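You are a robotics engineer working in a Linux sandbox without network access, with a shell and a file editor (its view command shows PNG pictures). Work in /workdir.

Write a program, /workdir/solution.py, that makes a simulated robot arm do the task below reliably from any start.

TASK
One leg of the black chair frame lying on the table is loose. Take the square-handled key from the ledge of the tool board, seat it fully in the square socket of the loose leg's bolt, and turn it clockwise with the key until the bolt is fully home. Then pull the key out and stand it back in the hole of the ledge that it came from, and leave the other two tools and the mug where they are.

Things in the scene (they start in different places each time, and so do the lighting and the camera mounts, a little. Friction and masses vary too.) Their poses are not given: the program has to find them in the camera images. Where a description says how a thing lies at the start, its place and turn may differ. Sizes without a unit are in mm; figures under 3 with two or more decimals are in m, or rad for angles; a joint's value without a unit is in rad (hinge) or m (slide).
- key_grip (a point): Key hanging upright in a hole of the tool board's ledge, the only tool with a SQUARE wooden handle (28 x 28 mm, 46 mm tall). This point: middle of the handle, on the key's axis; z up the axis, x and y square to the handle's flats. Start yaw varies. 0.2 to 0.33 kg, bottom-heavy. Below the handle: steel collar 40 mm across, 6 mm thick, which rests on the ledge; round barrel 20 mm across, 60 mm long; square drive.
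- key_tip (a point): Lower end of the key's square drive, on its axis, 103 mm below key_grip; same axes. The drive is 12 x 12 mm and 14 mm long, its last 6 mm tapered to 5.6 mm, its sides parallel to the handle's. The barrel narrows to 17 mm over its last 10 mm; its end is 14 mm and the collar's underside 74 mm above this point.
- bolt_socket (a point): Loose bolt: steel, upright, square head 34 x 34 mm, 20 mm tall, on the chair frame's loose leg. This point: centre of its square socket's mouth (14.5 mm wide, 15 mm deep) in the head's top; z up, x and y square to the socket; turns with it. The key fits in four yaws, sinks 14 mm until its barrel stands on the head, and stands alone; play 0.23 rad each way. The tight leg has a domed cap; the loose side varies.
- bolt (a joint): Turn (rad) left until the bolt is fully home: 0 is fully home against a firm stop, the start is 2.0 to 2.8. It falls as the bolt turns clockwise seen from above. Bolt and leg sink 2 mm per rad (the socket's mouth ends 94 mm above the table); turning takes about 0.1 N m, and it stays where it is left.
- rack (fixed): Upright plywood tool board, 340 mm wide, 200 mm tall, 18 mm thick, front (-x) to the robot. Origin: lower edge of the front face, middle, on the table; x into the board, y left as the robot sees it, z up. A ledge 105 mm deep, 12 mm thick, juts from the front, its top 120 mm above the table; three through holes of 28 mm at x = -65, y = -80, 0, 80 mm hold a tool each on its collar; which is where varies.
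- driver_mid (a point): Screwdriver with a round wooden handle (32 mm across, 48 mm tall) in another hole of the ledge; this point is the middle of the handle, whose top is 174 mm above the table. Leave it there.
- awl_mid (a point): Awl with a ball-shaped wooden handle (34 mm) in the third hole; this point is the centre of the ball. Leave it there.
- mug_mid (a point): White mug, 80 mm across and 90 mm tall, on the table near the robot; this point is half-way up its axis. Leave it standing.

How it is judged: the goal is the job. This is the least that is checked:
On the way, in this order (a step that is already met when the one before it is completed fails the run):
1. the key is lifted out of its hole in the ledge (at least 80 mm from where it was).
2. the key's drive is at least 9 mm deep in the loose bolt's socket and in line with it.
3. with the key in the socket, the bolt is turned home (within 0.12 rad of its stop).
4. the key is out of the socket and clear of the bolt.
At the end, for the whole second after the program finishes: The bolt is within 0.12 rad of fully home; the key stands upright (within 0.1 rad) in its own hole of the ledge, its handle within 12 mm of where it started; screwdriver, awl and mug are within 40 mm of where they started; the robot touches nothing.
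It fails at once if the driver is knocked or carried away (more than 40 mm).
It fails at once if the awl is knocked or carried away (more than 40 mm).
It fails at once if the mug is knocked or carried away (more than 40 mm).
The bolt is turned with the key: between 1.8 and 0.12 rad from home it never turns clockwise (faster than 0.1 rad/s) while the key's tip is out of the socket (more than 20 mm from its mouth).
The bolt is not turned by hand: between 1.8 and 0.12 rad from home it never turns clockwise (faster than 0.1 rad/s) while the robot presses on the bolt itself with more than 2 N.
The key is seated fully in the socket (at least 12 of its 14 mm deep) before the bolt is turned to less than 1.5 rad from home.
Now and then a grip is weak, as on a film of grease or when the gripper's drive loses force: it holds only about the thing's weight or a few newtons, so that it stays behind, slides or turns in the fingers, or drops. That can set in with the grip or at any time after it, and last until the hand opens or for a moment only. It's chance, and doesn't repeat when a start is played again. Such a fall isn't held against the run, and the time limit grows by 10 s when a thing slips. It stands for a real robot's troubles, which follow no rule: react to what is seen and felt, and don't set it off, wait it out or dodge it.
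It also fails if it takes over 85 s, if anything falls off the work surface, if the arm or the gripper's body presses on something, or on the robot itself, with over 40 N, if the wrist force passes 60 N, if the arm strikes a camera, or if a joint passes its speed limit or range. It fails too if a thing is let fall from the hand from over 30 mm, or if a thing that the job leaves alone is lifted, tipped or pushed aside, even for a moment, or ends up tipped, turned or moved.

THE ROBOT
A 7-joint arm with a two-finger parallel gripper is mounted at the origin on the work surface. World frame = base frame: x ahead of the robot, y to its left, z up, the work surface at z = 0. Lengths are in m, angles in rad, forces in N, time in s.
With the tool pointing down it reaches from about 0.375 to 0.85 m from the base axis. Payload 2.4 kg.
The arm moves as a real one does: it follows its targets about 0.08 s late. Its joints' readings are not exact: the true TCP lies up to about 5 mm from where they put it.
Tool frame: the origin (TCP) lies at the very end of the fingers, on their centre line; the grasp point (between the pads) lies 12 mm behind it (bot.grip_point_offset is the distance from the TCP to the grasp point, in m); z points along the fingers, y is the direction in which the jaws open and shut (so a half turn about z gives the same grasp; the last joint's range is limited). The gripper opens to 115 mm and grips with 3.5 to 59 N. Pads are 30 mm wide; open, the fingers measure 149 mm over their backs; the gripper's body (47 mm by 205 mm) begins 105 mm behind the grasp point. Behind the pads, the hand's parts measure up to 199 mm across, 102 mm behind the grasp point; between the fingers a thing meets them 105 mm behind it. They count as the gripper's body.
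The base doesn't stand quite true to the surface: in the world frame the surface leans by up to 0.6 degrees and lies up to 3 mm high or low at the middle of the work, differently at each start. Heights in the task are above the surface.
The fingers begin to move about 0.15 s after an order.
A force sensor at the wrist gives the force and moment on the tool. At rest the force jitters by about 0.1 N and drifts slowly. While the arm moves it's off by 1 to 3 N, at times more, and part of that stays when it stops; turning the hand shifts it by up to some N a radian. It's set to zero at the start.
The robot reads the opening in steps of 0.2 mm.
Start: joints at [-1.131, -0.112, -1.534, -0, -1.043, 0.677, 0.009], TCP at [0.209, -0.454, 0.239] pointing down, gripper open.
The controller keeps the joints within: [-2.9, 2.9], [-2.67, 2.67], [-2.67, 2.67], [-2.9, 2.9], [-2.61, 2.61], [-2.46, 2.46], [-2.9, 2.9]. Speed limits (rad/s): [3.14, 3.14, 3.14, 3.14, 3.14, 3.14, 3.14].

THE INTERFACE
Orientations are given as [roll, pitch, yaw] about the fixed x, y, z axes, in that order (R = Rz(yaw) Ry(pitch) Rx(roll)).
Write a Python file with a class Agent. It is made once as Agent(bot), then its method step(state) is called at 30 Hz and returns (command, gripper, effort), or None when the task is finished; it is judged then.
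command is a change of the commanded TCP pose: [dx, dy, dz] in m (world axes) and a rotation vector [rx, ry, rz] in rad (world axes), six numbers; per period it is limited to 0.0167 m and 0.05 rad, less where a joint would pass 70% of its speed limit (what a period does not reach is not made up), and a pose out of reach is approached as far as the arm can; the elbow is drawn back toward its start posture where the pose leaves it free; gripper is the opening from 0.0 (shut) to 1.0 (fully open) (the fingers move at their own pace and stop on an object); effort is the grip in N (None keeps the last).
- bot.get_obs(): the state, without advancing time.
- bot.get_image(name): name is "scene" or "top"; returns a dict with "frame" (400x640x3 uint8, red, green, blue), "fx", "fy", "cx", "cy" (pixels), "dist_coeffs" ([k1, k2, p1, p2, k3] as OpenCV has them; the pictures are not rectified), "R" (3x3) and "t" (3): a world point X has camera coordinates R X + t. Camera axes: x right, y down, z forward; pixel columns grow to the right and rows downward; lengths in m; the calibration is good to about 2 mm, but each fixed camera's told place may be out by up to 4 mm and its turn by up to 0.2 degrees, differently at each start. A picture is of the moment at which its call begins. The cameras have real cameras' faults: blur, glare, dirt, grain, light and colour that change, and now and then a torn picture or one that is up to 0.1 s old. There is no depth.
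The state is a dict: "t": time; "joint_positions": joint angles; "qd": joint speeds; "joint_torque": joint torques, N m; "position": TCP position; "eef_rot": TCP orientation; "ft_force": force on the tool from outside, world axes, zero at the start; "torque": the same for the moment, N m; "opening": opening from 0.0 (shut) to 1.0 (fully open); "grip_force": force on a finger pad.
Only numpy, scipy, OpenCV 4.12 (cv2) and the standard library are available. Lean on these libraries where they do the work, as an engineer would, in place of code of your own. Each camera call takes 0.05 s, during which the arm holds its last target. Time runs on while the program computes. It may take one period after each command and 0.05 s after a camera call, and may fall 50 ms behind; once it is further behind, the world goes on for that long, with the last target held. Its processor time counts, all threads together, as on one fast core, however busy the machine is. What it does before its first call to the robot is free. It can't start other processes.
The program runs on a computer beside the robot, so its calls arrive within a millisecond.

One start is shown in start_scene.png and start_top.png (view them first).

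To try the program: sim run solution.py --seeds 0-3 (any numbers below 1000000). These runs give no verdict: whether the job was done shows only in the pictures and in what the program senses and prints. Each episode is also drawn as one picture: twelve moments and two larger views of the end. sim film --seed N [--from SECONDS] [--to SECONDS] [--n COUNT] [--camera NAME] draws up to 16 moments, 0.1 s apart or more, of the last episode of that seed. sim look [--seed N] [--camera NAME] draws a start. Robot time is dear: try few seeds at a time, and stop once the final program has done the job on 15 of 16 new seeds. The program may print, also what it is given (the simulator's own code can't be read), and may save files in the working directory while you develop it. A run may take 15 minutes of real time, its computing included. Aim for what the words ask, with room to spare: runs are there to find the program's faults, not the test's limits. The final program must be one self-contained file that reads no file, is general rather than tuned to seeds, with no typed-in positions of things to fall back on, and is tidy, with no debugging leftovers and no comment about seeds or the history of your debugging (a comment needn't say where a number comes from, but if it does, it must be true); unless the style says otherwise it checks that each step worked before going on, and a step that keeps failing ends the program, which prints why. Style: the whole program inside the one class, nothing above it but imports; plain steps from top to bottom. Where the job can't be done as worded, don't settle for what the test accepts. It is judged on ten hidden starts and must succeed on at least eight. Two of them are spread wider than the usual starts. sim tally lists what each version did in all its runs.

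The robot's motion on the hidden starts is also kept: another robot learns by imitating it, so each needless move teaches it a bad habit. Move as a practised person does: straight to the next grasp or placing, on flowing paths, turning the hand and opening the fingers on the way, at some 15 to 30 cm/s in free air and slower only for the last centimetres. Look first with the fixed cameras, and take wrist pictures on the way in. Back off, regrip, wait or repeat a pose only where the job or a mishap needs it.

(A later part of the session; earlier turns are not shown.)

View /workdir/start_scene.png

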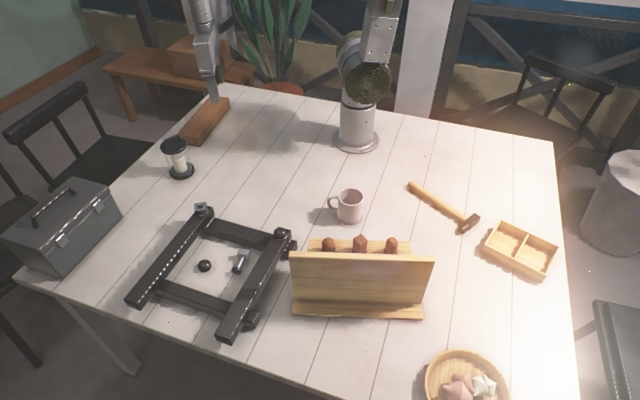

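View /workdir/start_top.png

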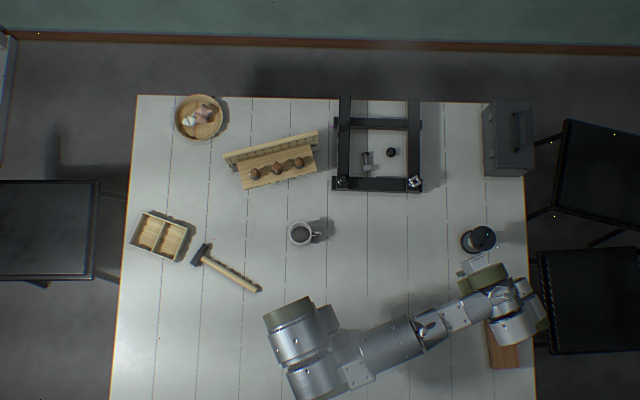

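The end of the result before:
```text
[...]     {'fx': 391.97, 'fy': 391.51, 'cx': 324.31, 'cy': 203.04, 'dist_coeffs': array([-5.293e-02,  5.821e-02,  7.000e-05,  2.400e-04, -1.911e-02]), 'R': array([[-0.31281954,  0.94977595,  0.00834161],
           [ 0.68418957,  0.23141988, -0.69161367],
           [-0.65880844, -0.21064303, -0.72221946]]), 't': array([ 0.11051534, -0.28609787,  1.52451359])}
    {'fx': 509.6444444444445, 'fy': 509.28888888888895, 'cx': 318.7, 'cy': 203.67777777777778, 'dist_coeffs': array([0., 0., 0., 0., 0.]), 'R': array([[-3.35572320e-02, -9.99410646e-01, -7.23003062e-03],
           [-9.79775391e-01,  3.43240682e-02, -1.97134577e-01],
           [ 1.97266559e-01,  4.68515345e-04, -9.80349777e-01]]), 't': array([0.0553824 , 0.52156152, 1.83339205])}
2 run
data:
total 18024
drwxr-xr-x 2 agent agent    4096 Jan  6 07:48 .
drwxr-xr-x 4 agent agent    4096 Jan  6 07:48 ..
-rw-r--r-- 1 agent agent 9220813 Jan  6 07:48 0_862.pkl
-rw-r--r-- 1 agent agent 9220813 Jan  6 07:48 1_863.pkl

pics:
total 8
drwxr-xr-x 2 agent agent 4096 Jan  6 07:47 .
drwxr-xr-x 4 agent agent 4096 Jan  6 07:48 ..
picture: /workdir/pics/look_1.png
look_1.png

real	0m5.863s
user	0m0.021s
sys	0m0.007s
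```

```bash
cd /workdir; cat > grab.py <<'E'
import numpy as np, pickle, time, os
class Agent:
    def __init__(s, bot):
        s.bot=bot
        d={'obs':bot.get_obs()}
        for n in ('scene','top'):
            d[n]=[]
        for i in range(4):
            for n in ('scene','top'):
                d[n].append(bot.get_image(n))
        k=len(os.listdir('data'))
        pickle.dump(d,open('data/%d_%d.pkl'%(k,os.getpid()),'wb'))
        print(k,os.getpid())
    def step(s,st):
        return None
E
sim run grab.py --seeds 2-11 | grep -v -e peaks -e printed; ls data; sim tally
cat > v.py <<'E'
import pickle,glob,cv2,numpy as np
fs=sorted(glob.glob('data/*.pkl'),key=lambda f:int(f.split('/')[1].split('_')[0]))
D=[pickle.load(open(f,'rb')) for f in fs]
if __name__=='__main__':
  for n in ('top','scene'):
    ims=[d[n][0]['frame'][:,:,::-1] for d in D]
    cv2.imwrite('pics/all_%s.png'%n,np.vstack([np.hstack(ims[i:i+3]) for i in range(0,12,3)]))
E
python3 v.py
```

View /workdir/pics/all_top.png

View /workdir/pics/all_scene.png

```text
seed 2: ran (1.7 s)
    2 2167
seed 3: ran (1.7 s)
    4 2172
seed 4: ran (1.7 s)
    5 2171
seed 5: ran (1.7 s)
    3 2170
seed 6: ran (1.7 s)
    6 3819
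seed 7: ran (1.7 s)
    8 3822
seed 8: ran (1.7 s)
    7 3825
seed 9: ran (1.7 s)
    9 3828
seed 10: ran (1.7 s)
    10 5437
seed 11: ran (1.7 s)
    11 5472
10 run
0_862.pkl
10_5437.pkl
11_5472.pkl
1_863.pkl
2_2167.pkl
3_2170.pkl
4_2172.pkl
5_2171.pkl
6_3819.pkl
7_3825.pkl
8_3822.pkl
9_3828.pkl
version 1, grab.py: 2 runs, on seeds 0-1; peak wrist force 1 N, highest fall 0 mm, largest shift of a thing to be left alone 0 mm
version 2, grab.py: 10 runs, on seeds 2-11; peak wrist force 1 N, highest fall 0 mm, largest shift of a thing to be left alone 0 mm
The program as it stands hasn't run.
```

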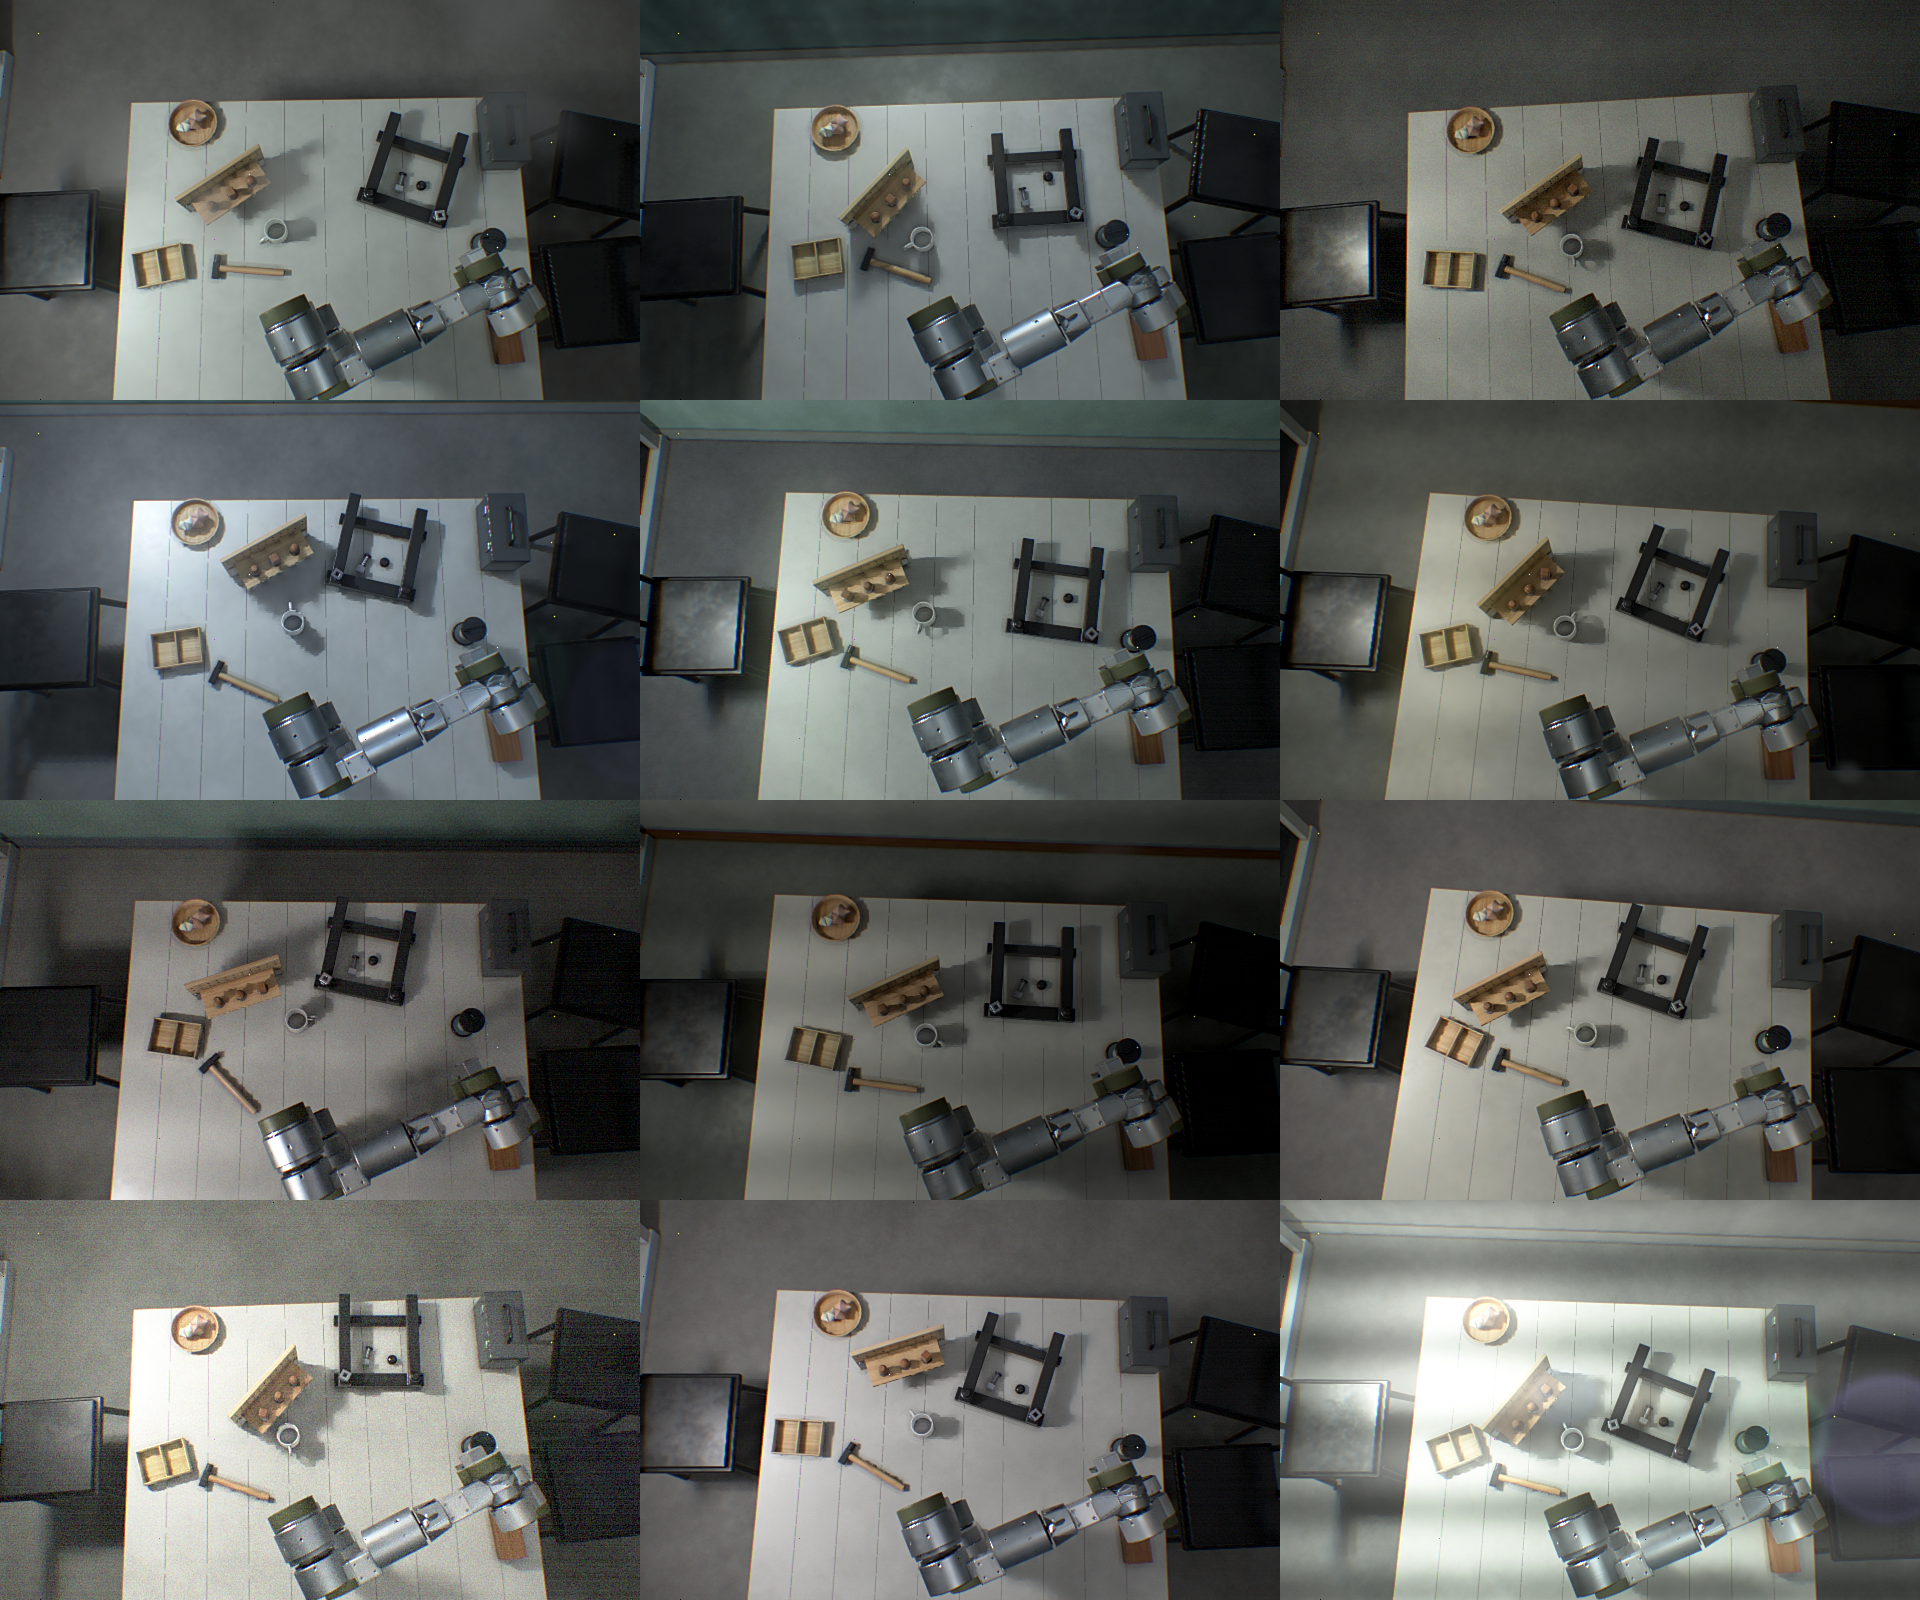

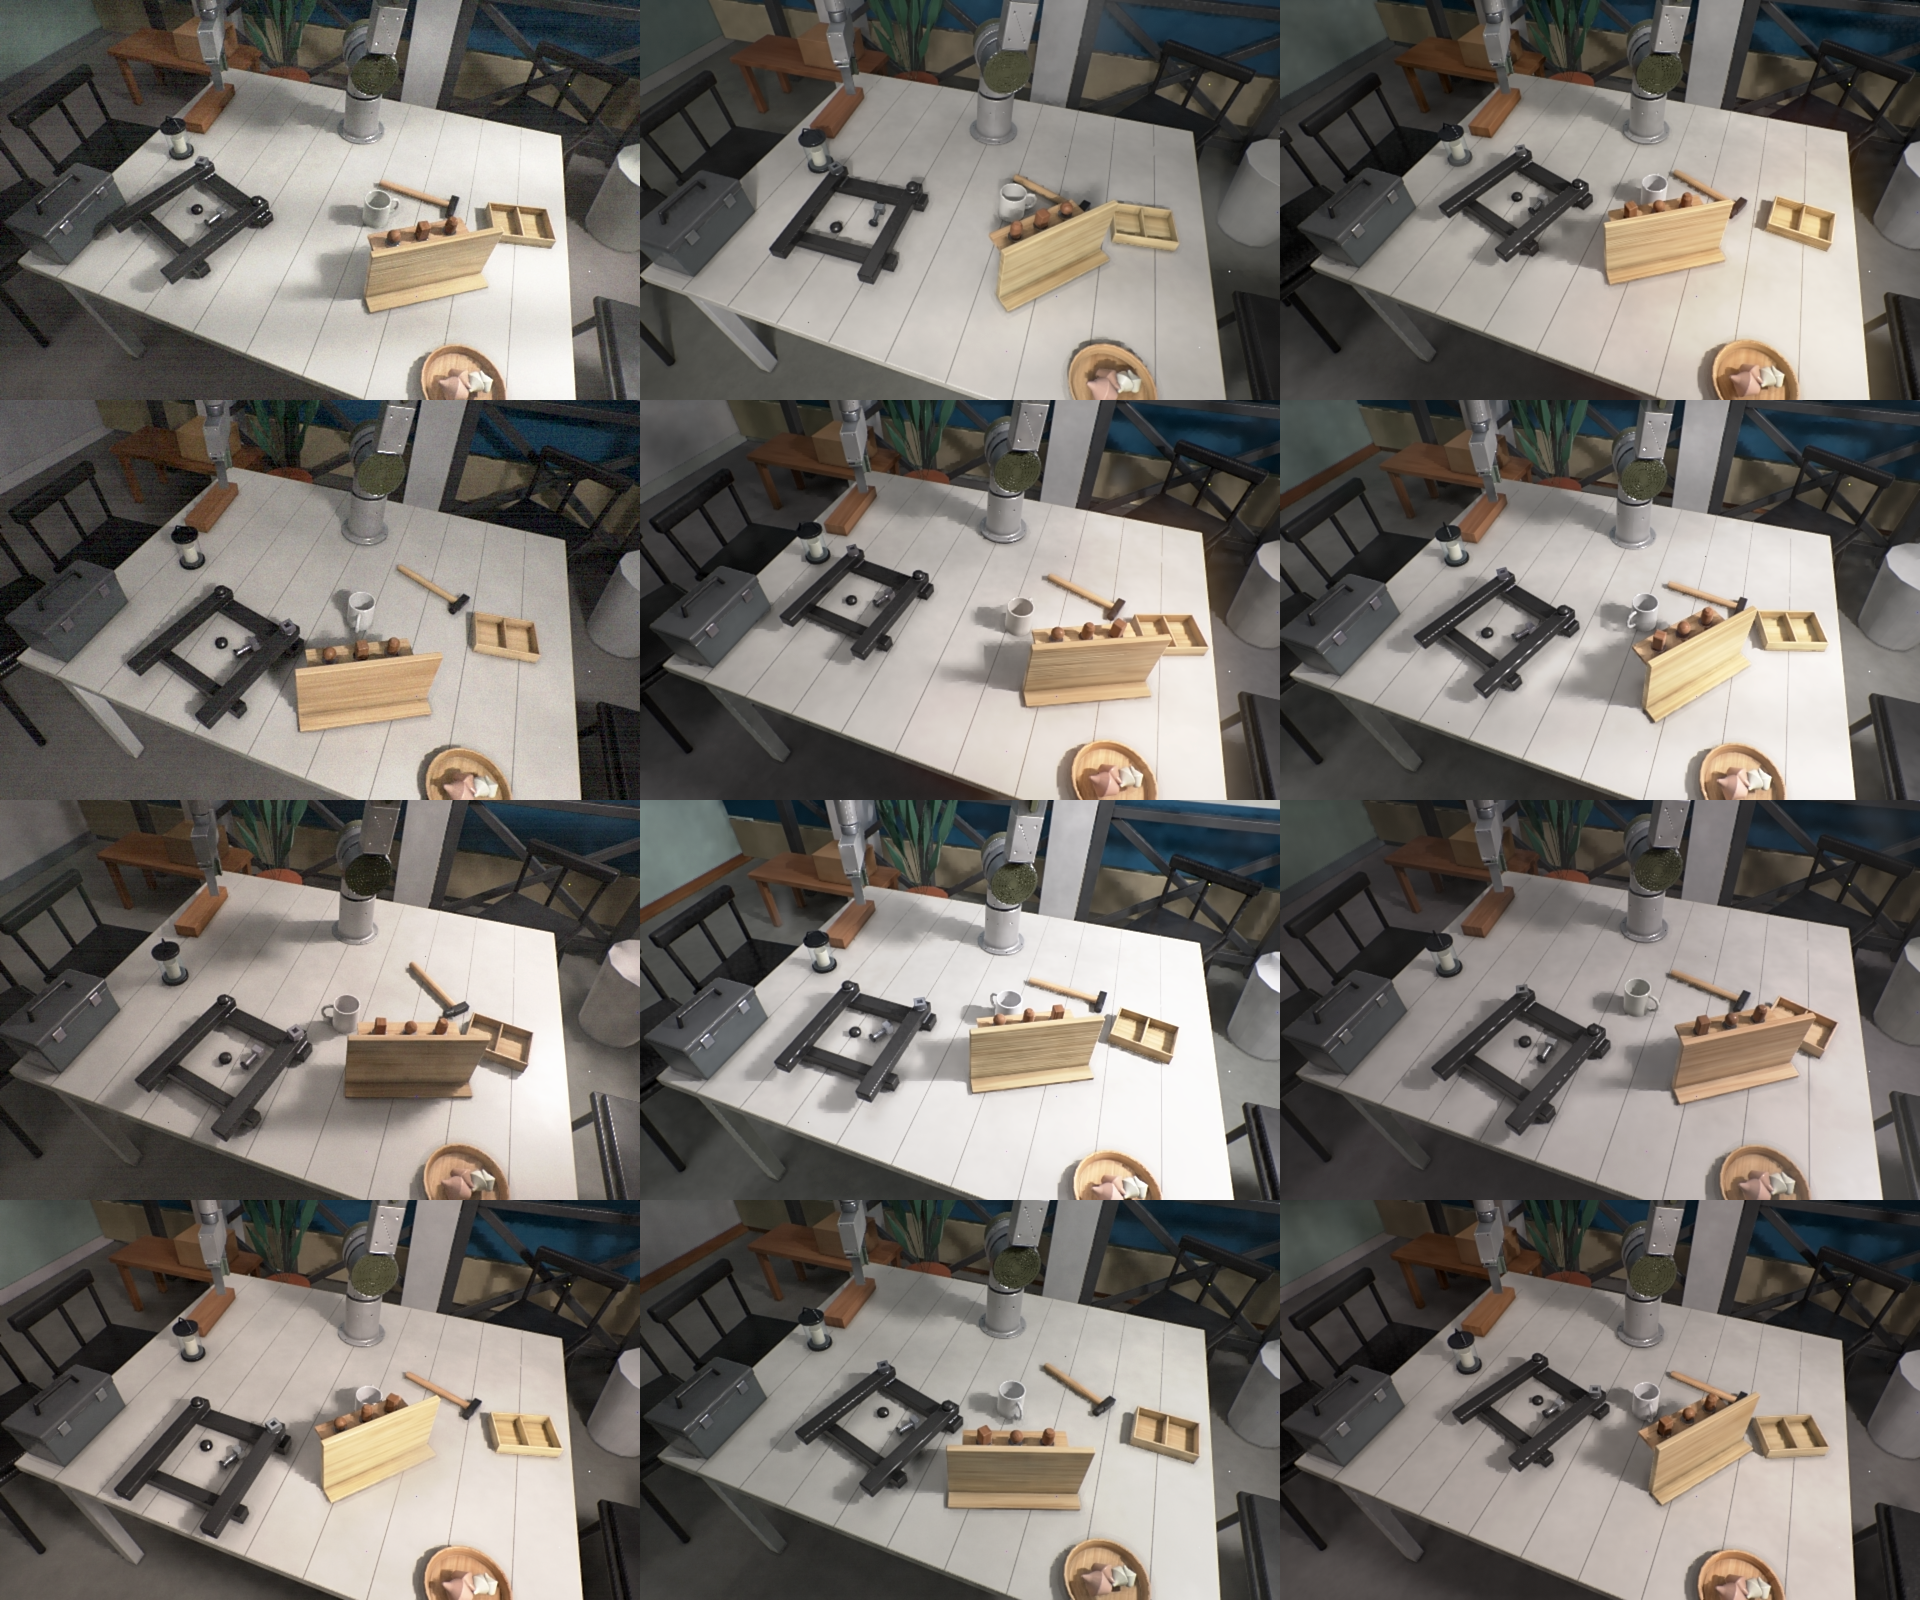

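```bash
cd /workdir; cat >> v.py <<'E'
def proj(c,P):
    P=np.asarray(P,float); sh=P.shape[:-1]
    K=np.array([[c['fx'],0,c['cx']],[0,c['fy'],c['cy']],[0,0,1]])
    uv,_=cv2.projectPoints(P.reshape(-1,3),cv2.Rodrigues(c['R'])[0],c['t'],K,c['dist_coeffs'])
    return uv.reshape(sh+(2,))
def back(c,uv,z):
    K=np.array([[c['fx'],0,c['cx']],[0,c['fy'],c['cy']],[0,0,1]])
    n=cv2.undistortPoints(np.array(uv,float).reshape(-1,1,2),K,c['dist_coeffs']).reshape(-1,2)
    d=np.c_[n,np.ones(len(n))]@c['R']; o=-c['R'].T@c['t']
    return o+d*((z-o[2])/d[:,2:])
def avg(d,n): return np.mean([c['frame'] for c in d[n]],0).astype(np.float32)
def crop(d,n,P,r,s):
    u,v=proj(d[n][0],P); im=cv2.getRectSubPix(avg(d,n),(2*r,2*r),(float(round(u))-.5,float(round(v))-.5))
    return cv2.resize(im,None,fx=s,fy=s,interpolation=cv2.INTER_CUBIC)[:,:,::-1]
rk=[(230,188),(250,197),(267,200),(274,168),(228,187),(247,188),(240,195),(263,200),(229,197),(278,195),(266,163),(250,205)]
bl=[(440,215),(436,212),(425,238),(336,175),(451,233),(416,229),(326,178),(355,207),(397,208),(344,175),(395,215),(332,225)]
E
cat > z.py <<'E'
from v import *
for nm,L,z,r,s in (('rack',rk,.15,40,6),('bolt',bl,.098,16,10)):
  rows=[]
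  for d,p in zip(D,L):
    P=back(d['top'][0],p,z)[0]; print(P.round(3))
    ims=[crop(d,n,P,r,s) for n in ('top','scene')]
    rows.append(np.hstack([255*(np.clip(i,0,None)/np.percentile(i,99.5))**.8 for i in ims]))
  if nm=='rack':
    cv2.imwrite('pics/rack0.png',np.vstack([np.hstack(rows[i:i+2]) for i in range(0,6,2)]))
    cv2.imwrite('pics/rack1.png',np.vstack([np.hstack(rows[i:i+2]) for i in range(6,12,2)]))
  else: cv2.imwrite('pics/bolt.png',np.vstack([np.hstack(rows[i:i+3]) for i in range(0,12,3)]))
for n in ('top','scene'): c=D[0][n][0]; print(-c['R'].T@c['t'])
E
python3 z.py
```

View /workdir/pics/rack0.png

View /workdir/pics/rack1.png

View /workdir/pics/bolt.png

```text
[0.567 0.33  0.15 ]
[0.536 0.278 0.15 ]
[0.533 0.204 0.15 ]
[0.626 0.181 0.15 ]
[0.537 0.368 0.15 ]
[0.546 0.297 0.15 ]
[0.539 0.294 0.15 ]
[0.512 0.212 0.15 ]
[0.5   0.358 0.15 ]
[0.549 0.171 0.15 ]
[0.628 0.21  0.15 ]
[0.485 0.285 0.15 ]
[ 0.466 -0.407  0.098]
[ 0.469 -0.382  0.098]
[ 0.37  -0.346  0.098]
[ 0.611 -0.039  0.098]
[ 0.399 -0.424  0.098]
[ 0.447 -0.314  0.098]
[ 0.616 -0.006  0.098]
[ 0.506 -0.113  0.098]
[ 0.519 -0.235  0.098]
[ 0.627 -0.068  0.098]
[ 0.461 -0.256  0.098]
[ 0.434 -0.006  0.098]
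[0.15083077 0.01527873 1.87772643]
[1.22542581 0.29859648 0.94901232]
[ WARN:0@0.308] global loadsave.cpp:1063 imwrite_ Unsupported depth image for selected encoder is fallbacked to CV_8U.
```

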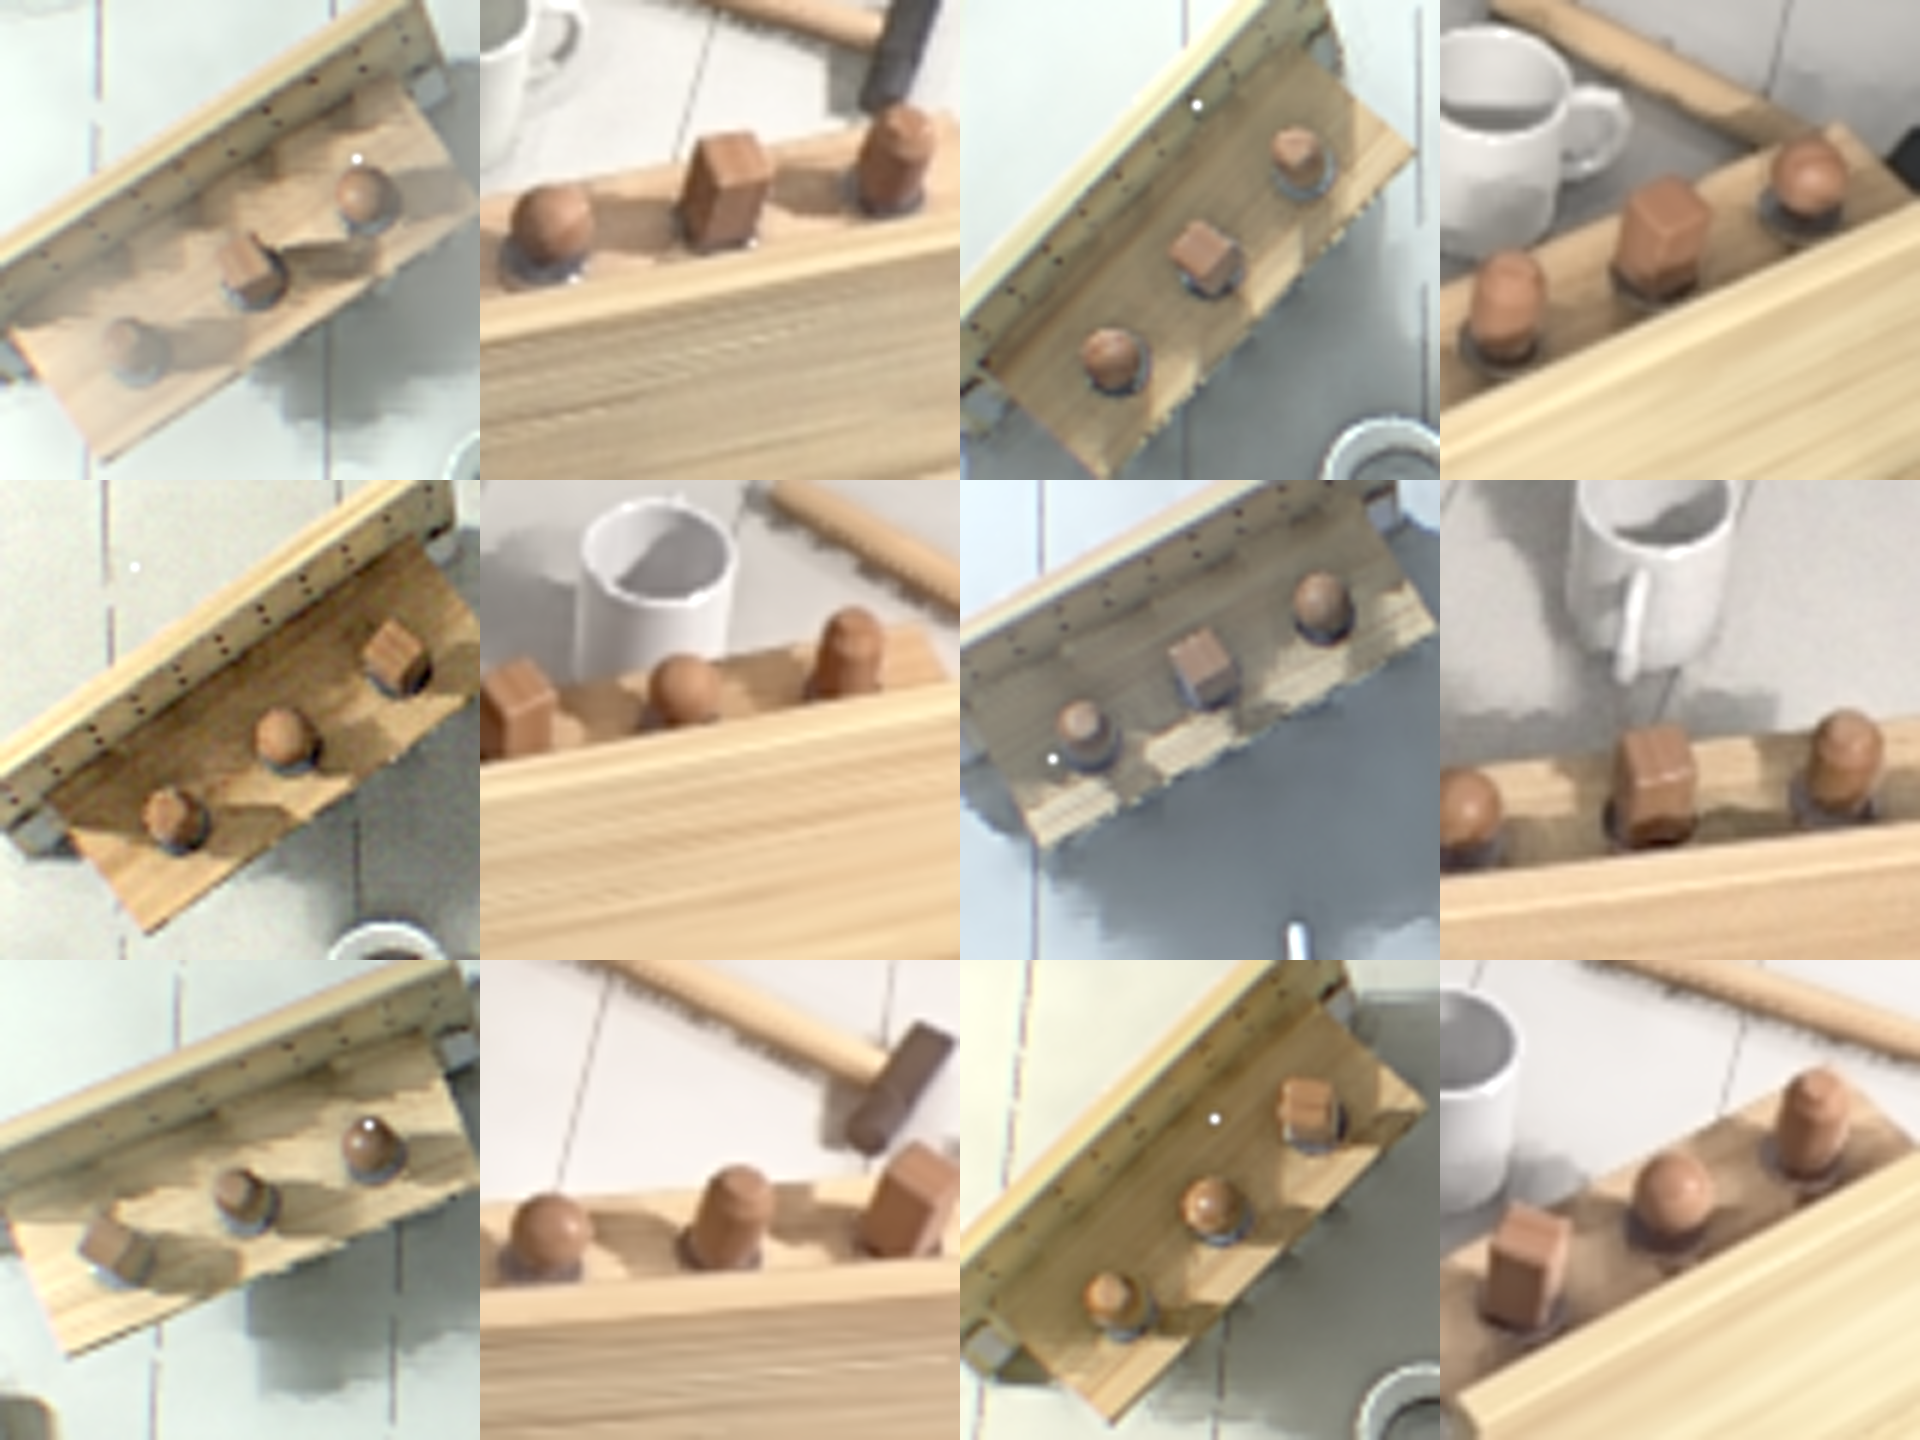

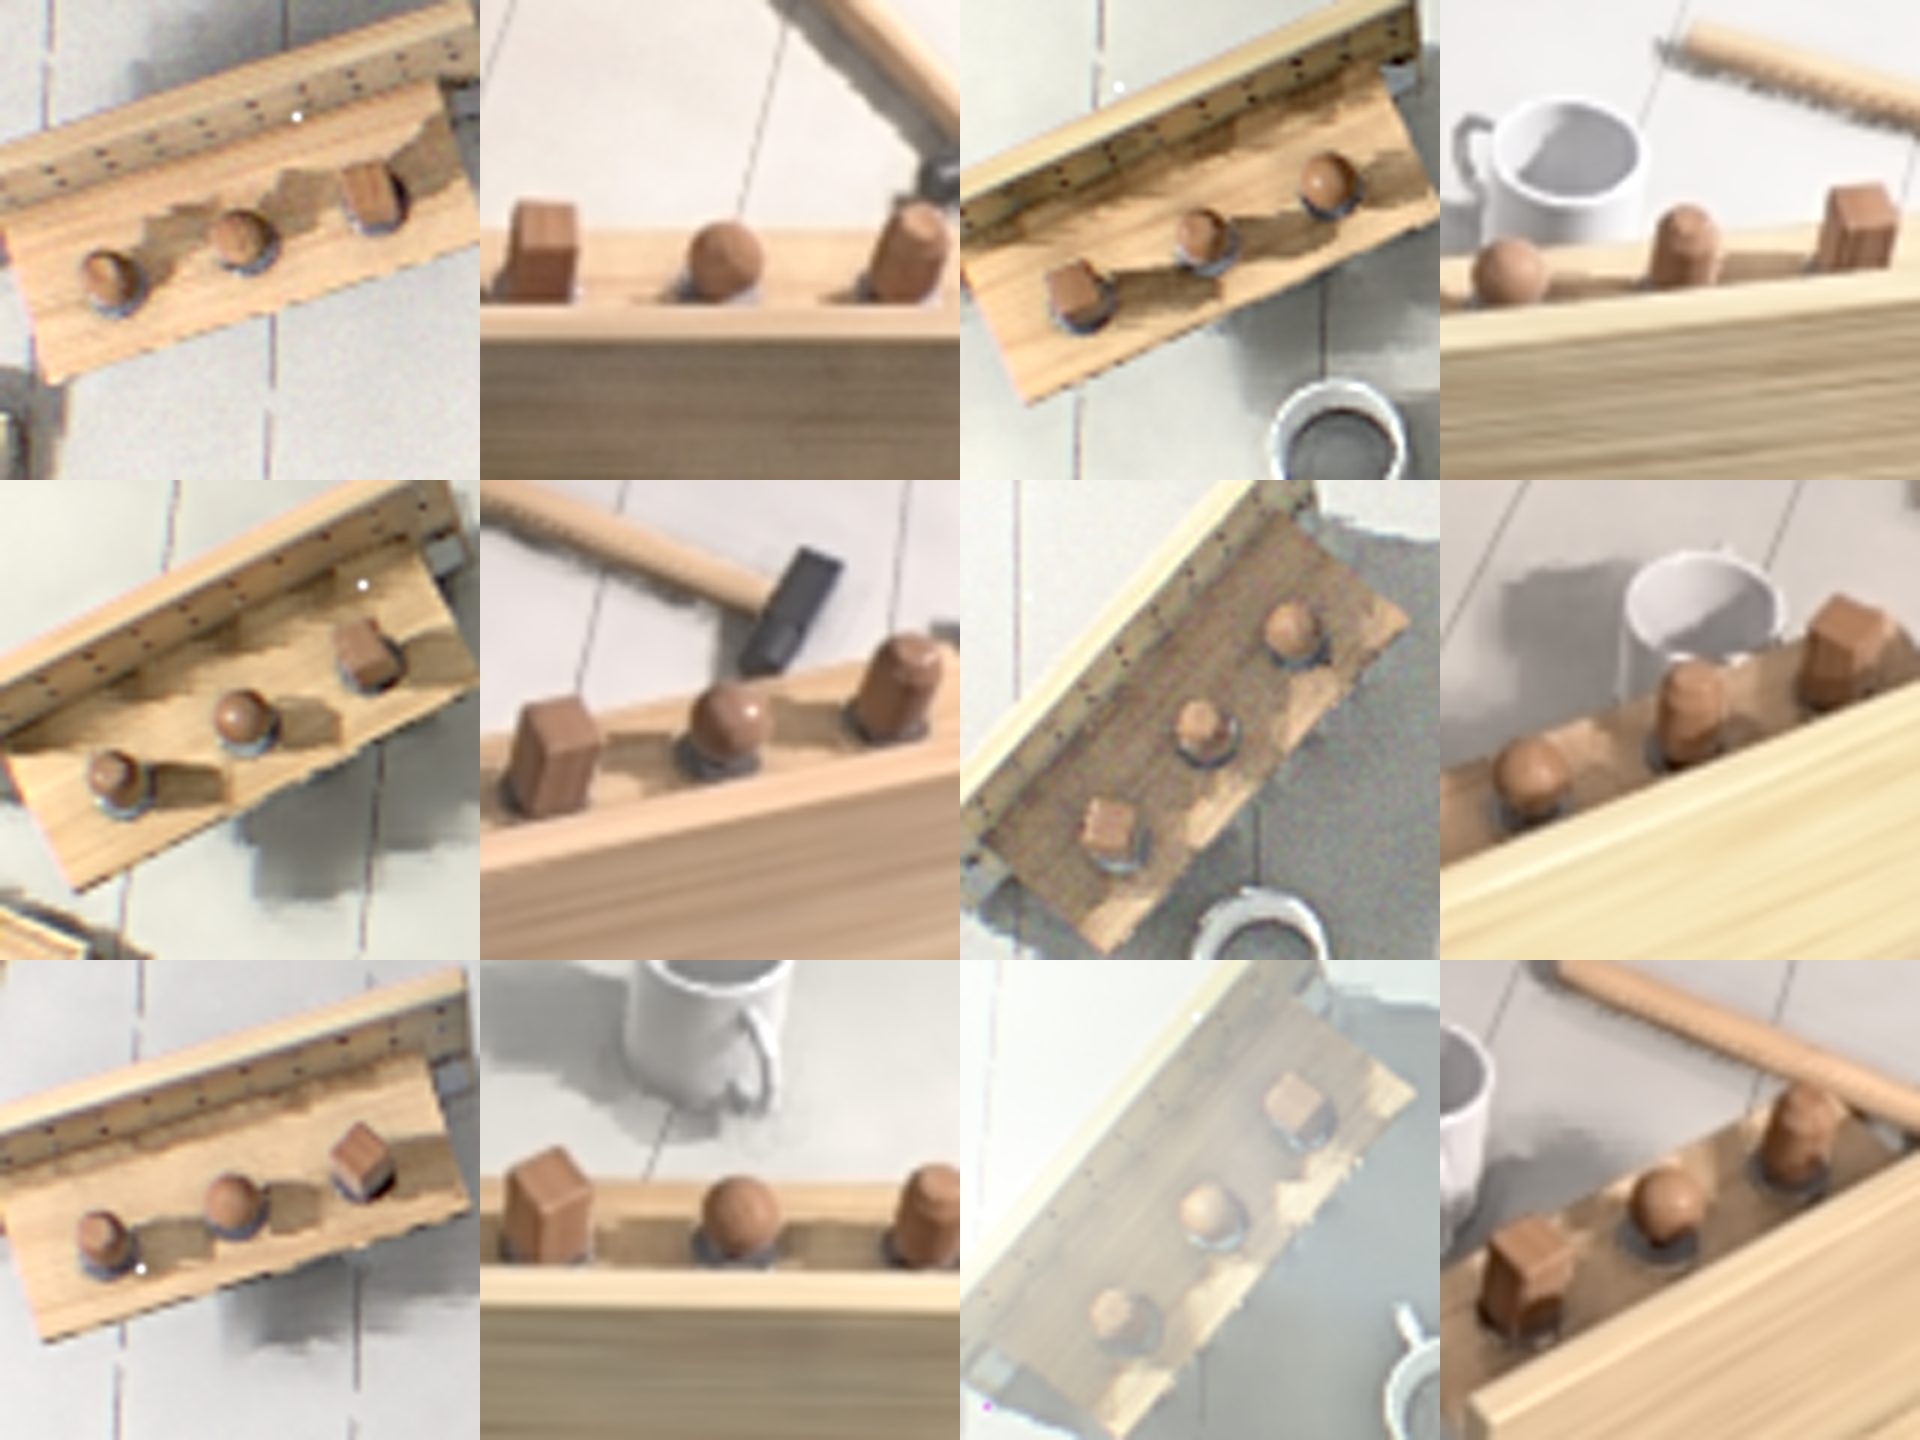

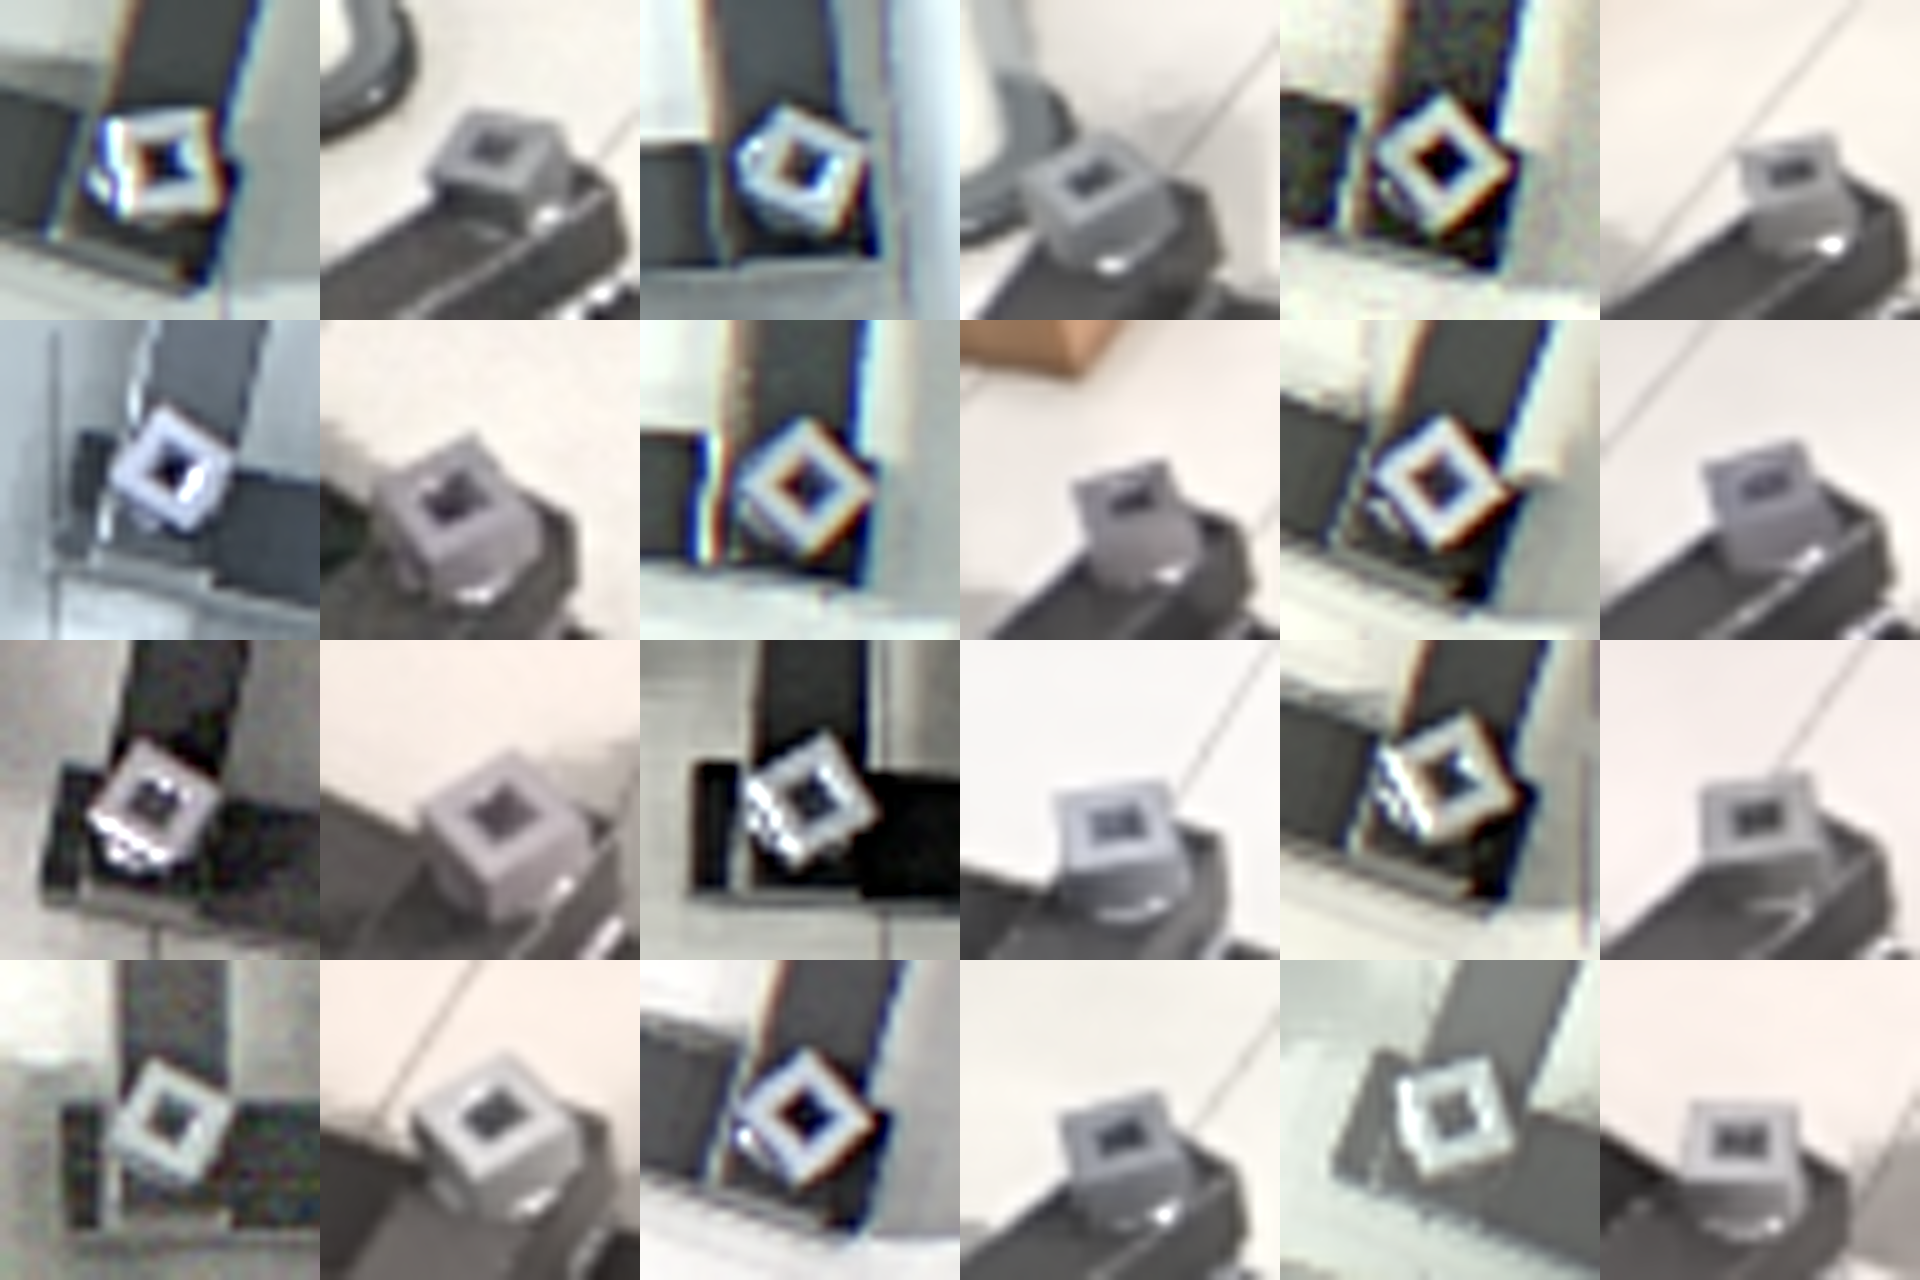

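```bash
cd /workdir; cat > c.py <<'E'
from v import *
rows=[]
for d,p in zip(D,rk):
    P=back(d['top'][0],p,.15)[0]
    r=[]
    for n in ('top','scene'):
        i=crop(d,n,P,50,2)[:,:,::-1]+8; l=np.log(np.clip(i,1,None))
        a=(l[...,0]-l[...,1]); b=(l[...,0]-l[...,2]); c=a-0.3*b
        r+=[a*500+30,b*250+30,c*900+50]
    rows.append(np.hstack(r))
cv2.imwrite('pics/c.png',np.clip(np.vstack(rows[:1]+rows[3:6]+rows[9:]),0,255).astype('u1'))
for d in D: print([np.round([f['frame'][100:300,150:450].mean() for f in d[n]],1) for n in ('top','scene')], [np.median(avg(d,n)[120:300,150:500].reshape(-1,3),0) for n in ('top','scene')])
E
python3 c.py
```

View /workdir/pics/c.png

```text
[array([132. , 132. , 132.1, 132. , 132.6, 130.5]), array([158.6, 154.9, 153.1, 154.6, 158.7, 159.4])] [array([133.33333, 139.66667, 133.     ], dtype=float32), array([188.5    , 182.     , 169.83333], dtype=float32)]
[array([119.3, 118.7, 118.7, 118.8, 118.9, 118.7]), array([139.3, 140.4, 140.9, 140.2, 139.2, 139. ])] [array([119.833336, 127.833336, 126.833336], dtype=float32), array([160.16667, 154.83333, 145.83333], dtype=float32)]
[array([98.7, 98.2, 98.2, 98.6]), array([144.6, 145.2, 144.8, 143.9])] [array([104.5 , 105.25,  95.75], dtype=float32), array([178.75, 171.  , 156.25], dtype=float32)]
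[array([139.1, 137.4, 137.4, 136.2]), array([137.2, 137. , 136.9, 137.6])] [array([132.  , 143.25, 149.  ], dtype=float32), array([169., 161., 150.], dtype=float32)]
[array([131.6, 130.7, 131.7, 131.7]), array([151.4, 152.2, 151.9, 150.9])] [array([128.25, 134.75, 128.75], dtype=float32), array([182.75, 174.5 , 165.  ], dtype=float32)]
[array([106.6, 104.3, 105.1, 105.8]), array([155.4, 153.4, 151.8, 152.5])] [array([106.75, 107.75,  98.25], dtype=float32), array([187.75, 181.  , 168.25], dtype=float32)]
[array([106.3, 106.9, 107.6, 106.7]), array([137.6, 137.6, 137.5, 137.8])] [array([117. , 112. , 105.5], dtype=float32), array([157.  , 146.25, 136.75], dtype=float32)]
[array([78.3, 78.4, 80. , 80.4]), array([167.8, 167.8, 167.8, 167.8])] [array([83.  , 82.75, 76.75], dtype=float32), array([203.25, 196.  , 186.  ], dtype=float32)]
[array([120.8, 120.6, 120.6, 119.5]), array([127.9, 127.7, 127.9, 128.2])] [array([128.5 , 127.25, 117.  ], dtype=float32), array([154.75, 146.25, 141.5 ], dtype=float32)]
[array([181.9, 183.5, 182.3, 182.3]), array([157.2, 157.1, 157.2, 157.2])] [array([199.25, 198.75, 187.  ], dtype=float32), array([195.75, 183.25, 168.25], dtype=float32)]
[array([139.4, 139.4, 138.9, 139.7]), array([132.2, 132.3, 132.2, 132.2])] [array([143.5 , 141.25, 137.25], dtype=float32), array([159.75, 156.  , 149.  ], dtype=float32)]
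[array([192.5, 195.5, 192. , 186. ]), array([128.4, 128.4, 128.4, 128.4])] [array([189.75, 197.  , 184.25], dtype=float32), array([161.5, 151.5, 140. ], dtype=float32)]
```

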